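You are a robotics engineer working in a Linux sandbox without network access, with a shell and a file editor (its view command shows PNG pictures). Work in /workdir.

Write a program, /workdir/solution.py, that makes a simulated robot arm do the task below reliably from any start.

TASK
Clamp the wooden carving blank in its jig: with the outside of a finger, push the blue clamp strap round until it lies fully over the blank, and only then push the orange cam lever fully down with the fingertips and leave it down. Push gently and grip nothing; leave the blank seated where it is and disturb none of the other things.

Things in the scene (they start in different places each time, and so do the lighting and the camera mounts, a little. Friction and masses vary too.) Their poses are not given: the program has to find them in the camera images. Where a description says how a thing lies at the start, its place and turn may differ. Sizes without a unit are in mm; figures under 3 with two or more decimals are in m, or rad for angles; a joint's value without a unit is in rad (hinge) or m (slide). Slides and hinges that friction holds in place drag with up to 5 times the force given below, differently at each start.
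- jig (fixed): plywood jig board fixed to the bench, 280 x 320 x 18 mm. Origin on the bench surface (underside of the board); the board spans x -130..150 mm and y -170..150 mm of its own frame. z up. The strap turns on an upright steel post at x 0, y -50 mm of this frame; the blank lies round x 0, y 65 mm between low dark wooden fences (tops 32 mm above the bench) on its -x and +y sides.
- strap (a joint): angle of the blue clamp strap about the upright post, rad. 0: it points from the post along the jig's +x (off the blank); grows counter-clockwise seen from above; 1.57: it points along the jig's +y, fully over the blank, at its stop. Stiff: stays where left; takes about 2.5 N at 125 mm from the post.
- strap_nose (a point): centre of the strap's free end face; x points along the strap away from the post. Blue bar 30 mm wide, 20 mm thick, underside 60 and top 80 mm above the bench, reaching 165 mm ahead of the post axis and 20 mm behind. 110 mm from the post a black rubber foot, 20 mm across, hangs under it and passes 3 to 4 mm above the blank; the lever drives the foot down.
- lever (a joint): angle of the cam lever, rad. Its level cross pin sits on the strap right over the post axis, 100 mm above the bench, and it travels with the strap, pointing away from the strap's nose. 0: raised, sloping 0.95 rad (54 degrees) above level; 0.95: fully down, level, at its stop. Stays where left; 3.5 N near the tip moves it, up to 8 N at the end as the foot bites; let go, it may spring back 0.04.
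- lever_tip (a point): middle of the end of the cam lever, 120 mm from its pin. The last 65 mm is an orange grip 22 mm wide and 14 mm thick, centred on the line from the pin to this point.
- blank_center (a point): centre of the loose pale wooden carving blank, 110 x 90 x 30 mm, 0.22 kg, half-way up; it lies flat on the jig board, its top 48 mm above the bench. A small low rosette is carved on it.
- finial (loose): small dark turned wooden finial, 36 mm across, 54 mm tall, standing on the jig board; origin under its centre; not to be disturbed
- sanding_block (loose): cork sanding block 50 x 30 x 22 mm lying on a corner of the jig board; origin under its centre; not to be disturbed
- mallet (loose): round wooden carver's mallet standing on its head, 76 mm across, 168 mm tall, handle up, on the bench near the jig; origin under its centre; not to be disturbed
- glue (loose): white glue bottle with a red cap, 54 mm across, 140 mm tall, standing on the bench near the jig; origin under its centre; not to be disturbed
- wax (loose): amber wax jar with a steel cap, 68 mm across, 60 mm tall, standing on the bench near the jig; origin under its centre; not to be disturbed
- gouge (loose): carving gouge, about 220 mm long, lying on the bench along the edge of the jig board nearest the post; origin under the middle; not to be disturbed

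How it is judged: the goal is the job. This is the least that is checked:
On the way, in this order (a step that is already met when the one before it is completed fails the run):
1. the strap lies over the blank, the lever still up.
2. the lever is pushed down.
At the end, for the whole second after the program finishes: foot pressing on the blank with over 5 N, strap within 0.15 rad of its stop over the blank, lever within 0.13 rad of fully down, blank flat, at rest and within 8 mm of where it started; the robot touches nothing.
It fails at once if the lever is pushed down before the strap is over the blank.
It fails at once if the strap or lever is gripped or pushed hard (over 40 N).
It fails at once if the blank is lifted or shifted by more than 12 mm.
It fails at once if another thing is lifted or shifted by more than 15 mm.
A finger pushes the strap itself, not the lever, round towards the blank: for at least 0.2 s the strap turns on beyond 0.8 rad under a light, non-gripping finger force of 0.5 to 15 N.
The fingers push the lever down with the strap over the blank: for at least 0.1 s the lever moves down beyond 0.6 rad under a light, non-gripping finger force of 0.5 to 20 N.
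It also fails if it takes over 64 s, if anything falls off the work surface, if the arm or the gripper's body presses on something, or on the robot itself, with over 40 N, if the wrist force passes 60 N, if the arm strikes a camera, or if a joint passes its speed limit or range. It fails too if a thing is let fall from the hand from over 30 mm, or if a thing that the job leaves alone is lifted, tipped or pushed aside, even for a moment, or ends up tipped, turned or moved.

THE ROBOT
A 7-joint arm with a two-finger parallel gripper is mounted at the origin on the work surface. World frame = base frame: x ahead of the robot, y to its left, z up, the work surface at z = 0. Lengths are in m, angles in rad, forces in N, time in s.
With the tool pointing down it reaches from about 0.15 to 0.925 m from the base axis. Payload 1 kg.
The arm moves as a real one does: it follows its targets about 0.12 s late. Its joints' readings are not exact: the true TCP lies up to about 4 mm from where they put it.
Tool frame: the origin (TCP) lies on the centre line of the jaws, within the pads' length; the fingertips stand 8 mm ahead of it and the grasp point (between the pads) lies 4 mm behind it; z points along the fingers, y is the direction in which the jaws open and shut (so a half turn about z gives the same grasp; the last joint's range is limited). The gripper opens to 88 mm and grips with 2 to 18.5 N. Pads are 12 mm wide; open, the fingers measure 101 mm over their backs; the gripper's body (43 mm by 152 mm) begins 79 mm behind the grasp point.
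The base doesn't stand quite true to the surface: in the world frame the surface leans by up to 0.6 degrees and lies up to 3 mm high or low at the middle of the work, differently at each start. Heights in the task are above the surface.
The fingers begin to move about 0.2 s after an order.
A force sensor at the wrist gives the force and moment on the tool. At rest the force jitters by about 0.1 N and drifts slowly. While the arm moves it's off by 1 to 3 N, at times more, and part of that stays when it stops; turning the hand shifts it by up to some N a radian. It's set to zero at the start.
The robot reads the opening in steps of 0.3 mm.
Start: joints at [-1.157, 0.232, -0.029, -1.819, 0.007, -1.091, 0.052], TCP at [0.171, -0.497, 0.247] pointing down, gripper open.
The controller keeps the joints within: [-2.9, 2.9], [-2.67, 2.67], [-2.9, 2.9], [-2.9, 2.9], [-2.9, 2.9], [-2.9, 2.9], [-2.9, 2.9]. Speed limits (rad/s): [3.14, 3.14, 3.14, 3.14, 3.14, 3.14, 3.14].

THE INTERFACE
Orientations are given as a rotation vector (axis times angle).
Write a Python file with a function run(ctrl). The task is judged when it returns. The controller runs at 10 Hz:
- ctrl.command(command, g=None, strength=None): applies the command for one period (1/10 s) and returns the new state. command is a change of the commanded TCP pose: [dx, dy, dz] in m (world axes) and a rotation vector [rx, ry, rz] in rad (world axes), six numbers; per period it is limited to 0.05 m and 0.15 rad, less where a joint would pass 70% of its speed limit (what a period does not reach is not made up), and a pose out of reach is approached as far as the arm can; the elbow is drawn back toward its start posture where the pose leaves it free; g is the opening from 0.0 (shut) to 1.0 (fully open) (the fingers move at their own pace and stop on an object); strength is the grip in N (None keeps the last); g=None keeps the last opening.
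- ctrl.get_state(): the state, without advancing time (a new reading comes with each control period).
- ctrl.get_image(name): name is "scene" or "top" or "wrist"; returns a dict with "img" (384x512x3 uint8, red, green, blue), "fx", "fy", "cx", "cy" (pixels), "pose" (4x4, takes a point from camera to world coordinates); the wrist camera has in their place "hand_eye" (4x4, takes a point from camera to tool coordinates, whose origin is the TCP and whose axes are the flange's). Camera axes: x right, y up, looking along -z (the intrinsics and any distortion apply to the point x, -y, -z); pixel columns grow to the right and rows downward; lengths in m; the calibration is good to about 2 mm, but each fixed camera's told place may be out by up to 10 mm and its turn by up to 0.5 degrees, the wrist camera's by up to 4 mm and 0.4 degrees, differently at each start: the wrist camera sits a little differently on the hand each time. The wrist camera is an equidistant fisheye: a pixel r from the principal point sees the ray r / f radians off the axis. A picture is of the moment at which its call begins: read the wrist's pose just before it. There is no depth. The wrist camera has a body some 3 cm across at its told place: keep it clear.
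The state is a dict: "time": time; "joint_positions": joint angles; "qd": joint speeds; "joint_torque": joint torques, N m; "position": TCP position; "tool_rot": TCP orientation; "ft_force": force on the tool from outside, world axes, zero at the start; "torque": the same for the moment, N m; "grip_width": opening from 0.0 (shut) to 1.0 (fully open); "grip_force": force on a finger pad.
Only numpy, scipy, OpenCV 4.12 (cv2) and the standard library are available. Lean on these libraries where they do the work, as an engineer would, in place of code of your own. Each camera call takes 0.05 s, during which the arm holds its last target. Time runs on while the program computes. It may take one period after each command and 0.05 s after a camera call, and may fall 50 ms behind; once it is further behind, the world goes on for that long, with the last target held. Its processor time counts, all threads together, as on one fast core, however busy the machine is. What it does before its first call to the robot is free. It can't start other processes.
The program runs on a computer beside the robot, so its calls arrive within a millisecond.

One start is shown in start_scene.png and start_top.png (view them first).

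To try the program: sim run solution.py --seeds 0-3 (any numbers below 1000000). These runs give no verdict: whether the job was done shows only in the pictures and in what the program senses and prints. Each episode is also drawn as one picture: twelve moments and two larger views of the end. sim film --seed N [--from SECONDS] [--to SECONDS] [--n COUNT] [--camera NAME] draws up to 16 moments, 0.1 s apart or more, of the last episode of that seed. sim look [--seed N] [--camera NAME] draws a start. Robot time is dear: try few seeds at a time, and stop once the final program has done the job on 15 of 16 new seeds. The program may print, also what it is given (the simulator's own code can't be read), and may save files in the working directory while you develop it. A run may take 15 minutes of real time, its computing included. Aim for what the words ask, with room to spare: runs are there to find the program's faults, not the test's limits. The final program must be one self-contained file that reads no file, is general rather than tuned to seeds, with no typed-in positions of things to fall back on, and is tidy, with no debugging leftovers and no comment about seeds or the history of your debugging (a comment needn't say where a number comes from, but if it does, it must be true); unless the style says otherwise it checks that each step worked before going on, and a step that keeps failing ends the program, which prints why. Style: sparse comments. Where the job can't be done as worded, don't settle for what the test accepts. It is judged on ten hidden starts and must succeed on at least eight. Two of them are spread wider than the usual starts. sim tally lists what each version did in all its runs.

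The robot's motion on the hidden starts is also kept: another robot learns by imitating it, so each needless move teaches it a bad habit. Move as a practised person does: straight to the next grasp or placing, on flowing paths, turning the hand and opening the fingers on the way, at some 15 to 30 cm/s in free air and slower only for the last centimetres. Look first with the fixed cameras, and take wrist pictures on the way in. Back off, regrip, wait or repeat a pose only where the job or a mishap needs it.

View /workdir/start_scene.png

View /workdir/start_top.png

```bash
cd /workdir; ls -la; sim --help; sim run --help; sim look --help; sim film --help; nproc; python3 -c "import cv2, scipy; print(cv2.__version__, scipy.__version__)"
```

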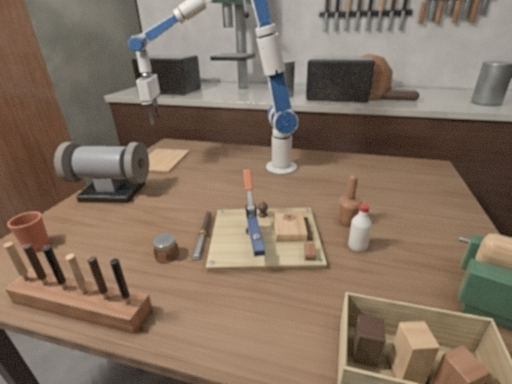

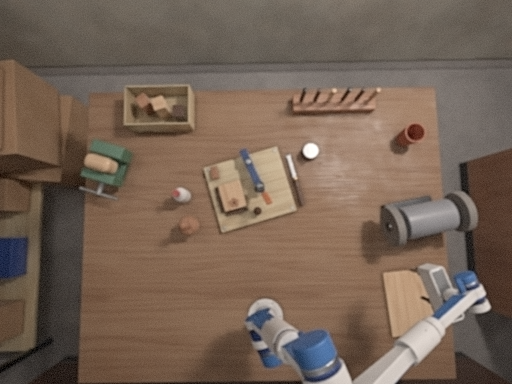

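```text
total 568
drwxr-xr-x  3 agent agent   4096 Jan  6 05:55 .
drwxr-xr-x 23 root  root    4096 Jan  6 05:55 ..
drwxr-xr-x  2 agent agent   4096 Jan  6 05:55 pics
-rw-r--r--  1 agent agent 268099 Jan  1  1970 start_scene.png
-rw-r--r--  1 agent agent 295550 Jan  1  1970 start_top.png
usage: sim [-h] {run,look,film,tally} ...

positional arguments:
  {run,look,film,tally}

options:
  -h, --help            show this help message and exit
usage: sim run [-h] [--seeds SEEDS] [--film] program

positional arguments:
  program

options:
  -h, --help     show this help message and exit
  --seeds SEEDS
  --film
usage: sim look [-h] [--seed SEED] [--camera CAMERA]

options:
  -h, --help       show this help message and exit
  --seed SEED
  --camera CAMERA
usage: sim film [-h] [--seed SEED] [--from START] [--to STOP] [--n N]
                [--camera CAMERA]

options:
  -h, --help       show this help message and exit
  --seed SEED
  --from START
  --to STOP
  --n N
  --camera CAMERA
4
4.12.0 1.16.1
```

```bash
cd /workdir; for s in 1 2 3; do sim look --seed $s; done; sim look --seed 1 --camera wrist; ls -la pics; sim tally
```

```text
picture: /workdir/pics/look_1.png
picture: /workdir/pics/look_2.png
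picture: /workdir/pics/look_3.png
picture: /workdir/pics/look_4.png
total 1056
drwxr-xr-x 2 agent agent   4096 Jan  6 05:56 .
drwxr-xr-x 3 agent agent   4096 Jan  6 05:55 ..
-rw-r--r-- 1 agent agent 274023 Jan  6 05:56 look_1.png
-rw-r--r-- 1 agent agent 270279 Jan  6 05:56 look_2.png
-rw-r--r-- 1 agent agent 267526 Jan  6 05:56 look_3.png
-rw-r--r-- 1 agent agent 256642 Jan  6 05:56 look_4.png
no runs yet
```

```bash
cd /workdir; mkdir -p data dev; cat > dev/grab.py <<'E'
import numpy as np, pickle, time, os
def run(ctrl):
    d={'state':ctrl.get_state()}
    for n in ('scene','top','wrist'):
        d[n]=ctrl.get_image(n)
    k=len(os.listdir('/workdir/data'))
    pickle.dump(d,open('/workdir/data/g_%03d_%d.pkl'%(k,time.time()*1000%1e6),'wb'))
    np.set_printoptions(precision=4,suppress=True)
    print(d['state'])
    for n in ('scene','top','wrist'):
        print(n,{k:v for k,v in d[n].items() if k!='img'})
E
sim run dev/grab.py --seeds 0-1; ls data pics
```

View /workdir/pics/look_4.png

View /workdir/pics/look_2.png

```text
seed 0: ran (1.45 s)
  peaks (forces smoothed over 0.04 s; joint_speed as a share of its limit): {'wrist_N': 0.01, 'joint_speed': 0.0}
  printed:
    {'time': 0.0, 'joint_positions': array([-1.1565,  0.2315, -0.0286, -1.8194,  0.0076, -1.091 ,  0.0521]), 'qd': array([-0.0011, -0.0008, -0.0009,  0.0001,  0.0006,  0.0018,  0.0003]), 'joint_torque': array([ -0.0592, -13.0674,  -0.359 ,   6.6278,  -0.2277,   0.0304,
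             0.0276]), 'position': array([ 0.1706, -0.4964,  0.2465]), 'tool_rot': array([-2.5566,  1.8252,  0.0002]), 'ft_force': array([0., 0., 0.]), 'torque': array([-0.0033, -0.0021, -0.005 ]), 'grip_force': 0.0, 'grip_width': 1.0014185201997277}
    scene {'fx': 302.33404602774624, 'fy': 302.33404602774624, 'cx': 260.48532769457995, 'cy': 189.3624166791572, 'pose': array([[-0.241 , -0.4923,  0.8364,  1.2334],
           [ 0.9704, -0.1363,  0.1994,  0.2229],
           [ 0.0158,  0.8597,  0.5106,  0.5953],
           [ 0.    ,  0.    ,  0.    ,  1.    ]])}
    top {'fx': 308.8892604721747, 'fy': 308.8892604721747, 'cx': 253.06369800776025, 'cy': 193.27900335980829, 'pose': array([[-0.0102,  0.9937, -0.1113,  0.3657],
           [-0.9999, -0.0106, -0.0027,  0.0247],
           [-0.0039,  0.1113,  0.9938,  1.2724],
           [ 0.    ,  0.    ,  0.    ,  1.    ]])}
    wrist {'fx': 312.1717415125543, 'fy': 312.1717415125543, 'cx': 252.5320584120285, 'cy': 193.243008014536, 'hand_eye': array([[ 0.0002,  0.9643,  0.2648,  0.0703],
           [ 1.    , -0.0002,  0.    , -0.0044],
           [ 0.0001,  0.2648, -0.9643, -0.1385],
           [ 0.    ,  0.    ,  0.    ,  1.    ]])}
seed 1: ran (1.45 s)
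  peaks (forces smoothed over 0.04 s; joint_speed as a share of its limit): {'wrist_N': 0.01, 'joint_speed': 0.0}
  printed:
    {'time': 0.0, 'joint_positions': array([-1.1565,  0.2322, -0.0286, -1.8203,  0.0076, -1.0909,  0.0521]), 'qd': array([-0.0014,  0.0001,  0.0014,  0.0012,  0.0006,  0.0007,  0.0008]), 'joint_torque': array([  0.0563, -10.8028,  -0.2854,   5.8662,  -0.192 ,   0.0332,
             0.0272]), 'position': array([ 0.1704, -0.4961,  0.2458]), 'tool_rot': array([-2.5561,  1.8248,  0.0021]), 'ft_force': array([0., 0., 0.]), 'torque': array([ 0.0049, -0.0112,  0.0033]), 'grip_force': 0.0, 'grip_width': 1.0014185201997277}
    scene {'fx': 302.33404602774624, 'fy': 302.33404602774624, 'cx': 260.48532769457995, 'cy': 189.3624166791572, 'pose': array([[-0.2052, -0.4678,  0.8597,  1.2423],
           [ 0.9787, -0.1079,  0.1748,  0.2062],
           [ 0.011 ,  0.8772,  0.48  ,  0.543 ],
           [ 0.    ,  0.    ,  0.    ,  1.    ]])}
    top {'fx': 308.8892604721747, 'fy': 308.8892604721747, 'cx': 253.06369800776025, 'cy': 193.27900335980829, 'pose': array([[-0.02  ,  0.9934, -0.1129,  0.3537],
           [-0.9998, -0.0204, -0.0028,  0.0446],
           [-0.0051,  0.1128,  0.9936,  1.2886],
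           [ 0.    ,  0.    ,  0.    ,  1.    ]])}
    wrist {'fx': 312.1717415125543, 'fy': 312.1717415125543, 'cx': 252.5320584120285, 'cy': 193.243008014536, 'hand_eye': array([[ 0.0002,  0.9643,  0.2648,  0.0703],
           [ 1.    , -0.0002,  0.    , -0.0044],
           [ 0.0001,  0.2648, -0.9643, -0.1385],
           [ 0.    ,  0.    ,  0.    ,  1.    ]])}
2 run
data:
g_000_987029.pkl
g_001_987448.pkl

pics:
look_1.png
look_2.png
look_3.png
look_4.png
```

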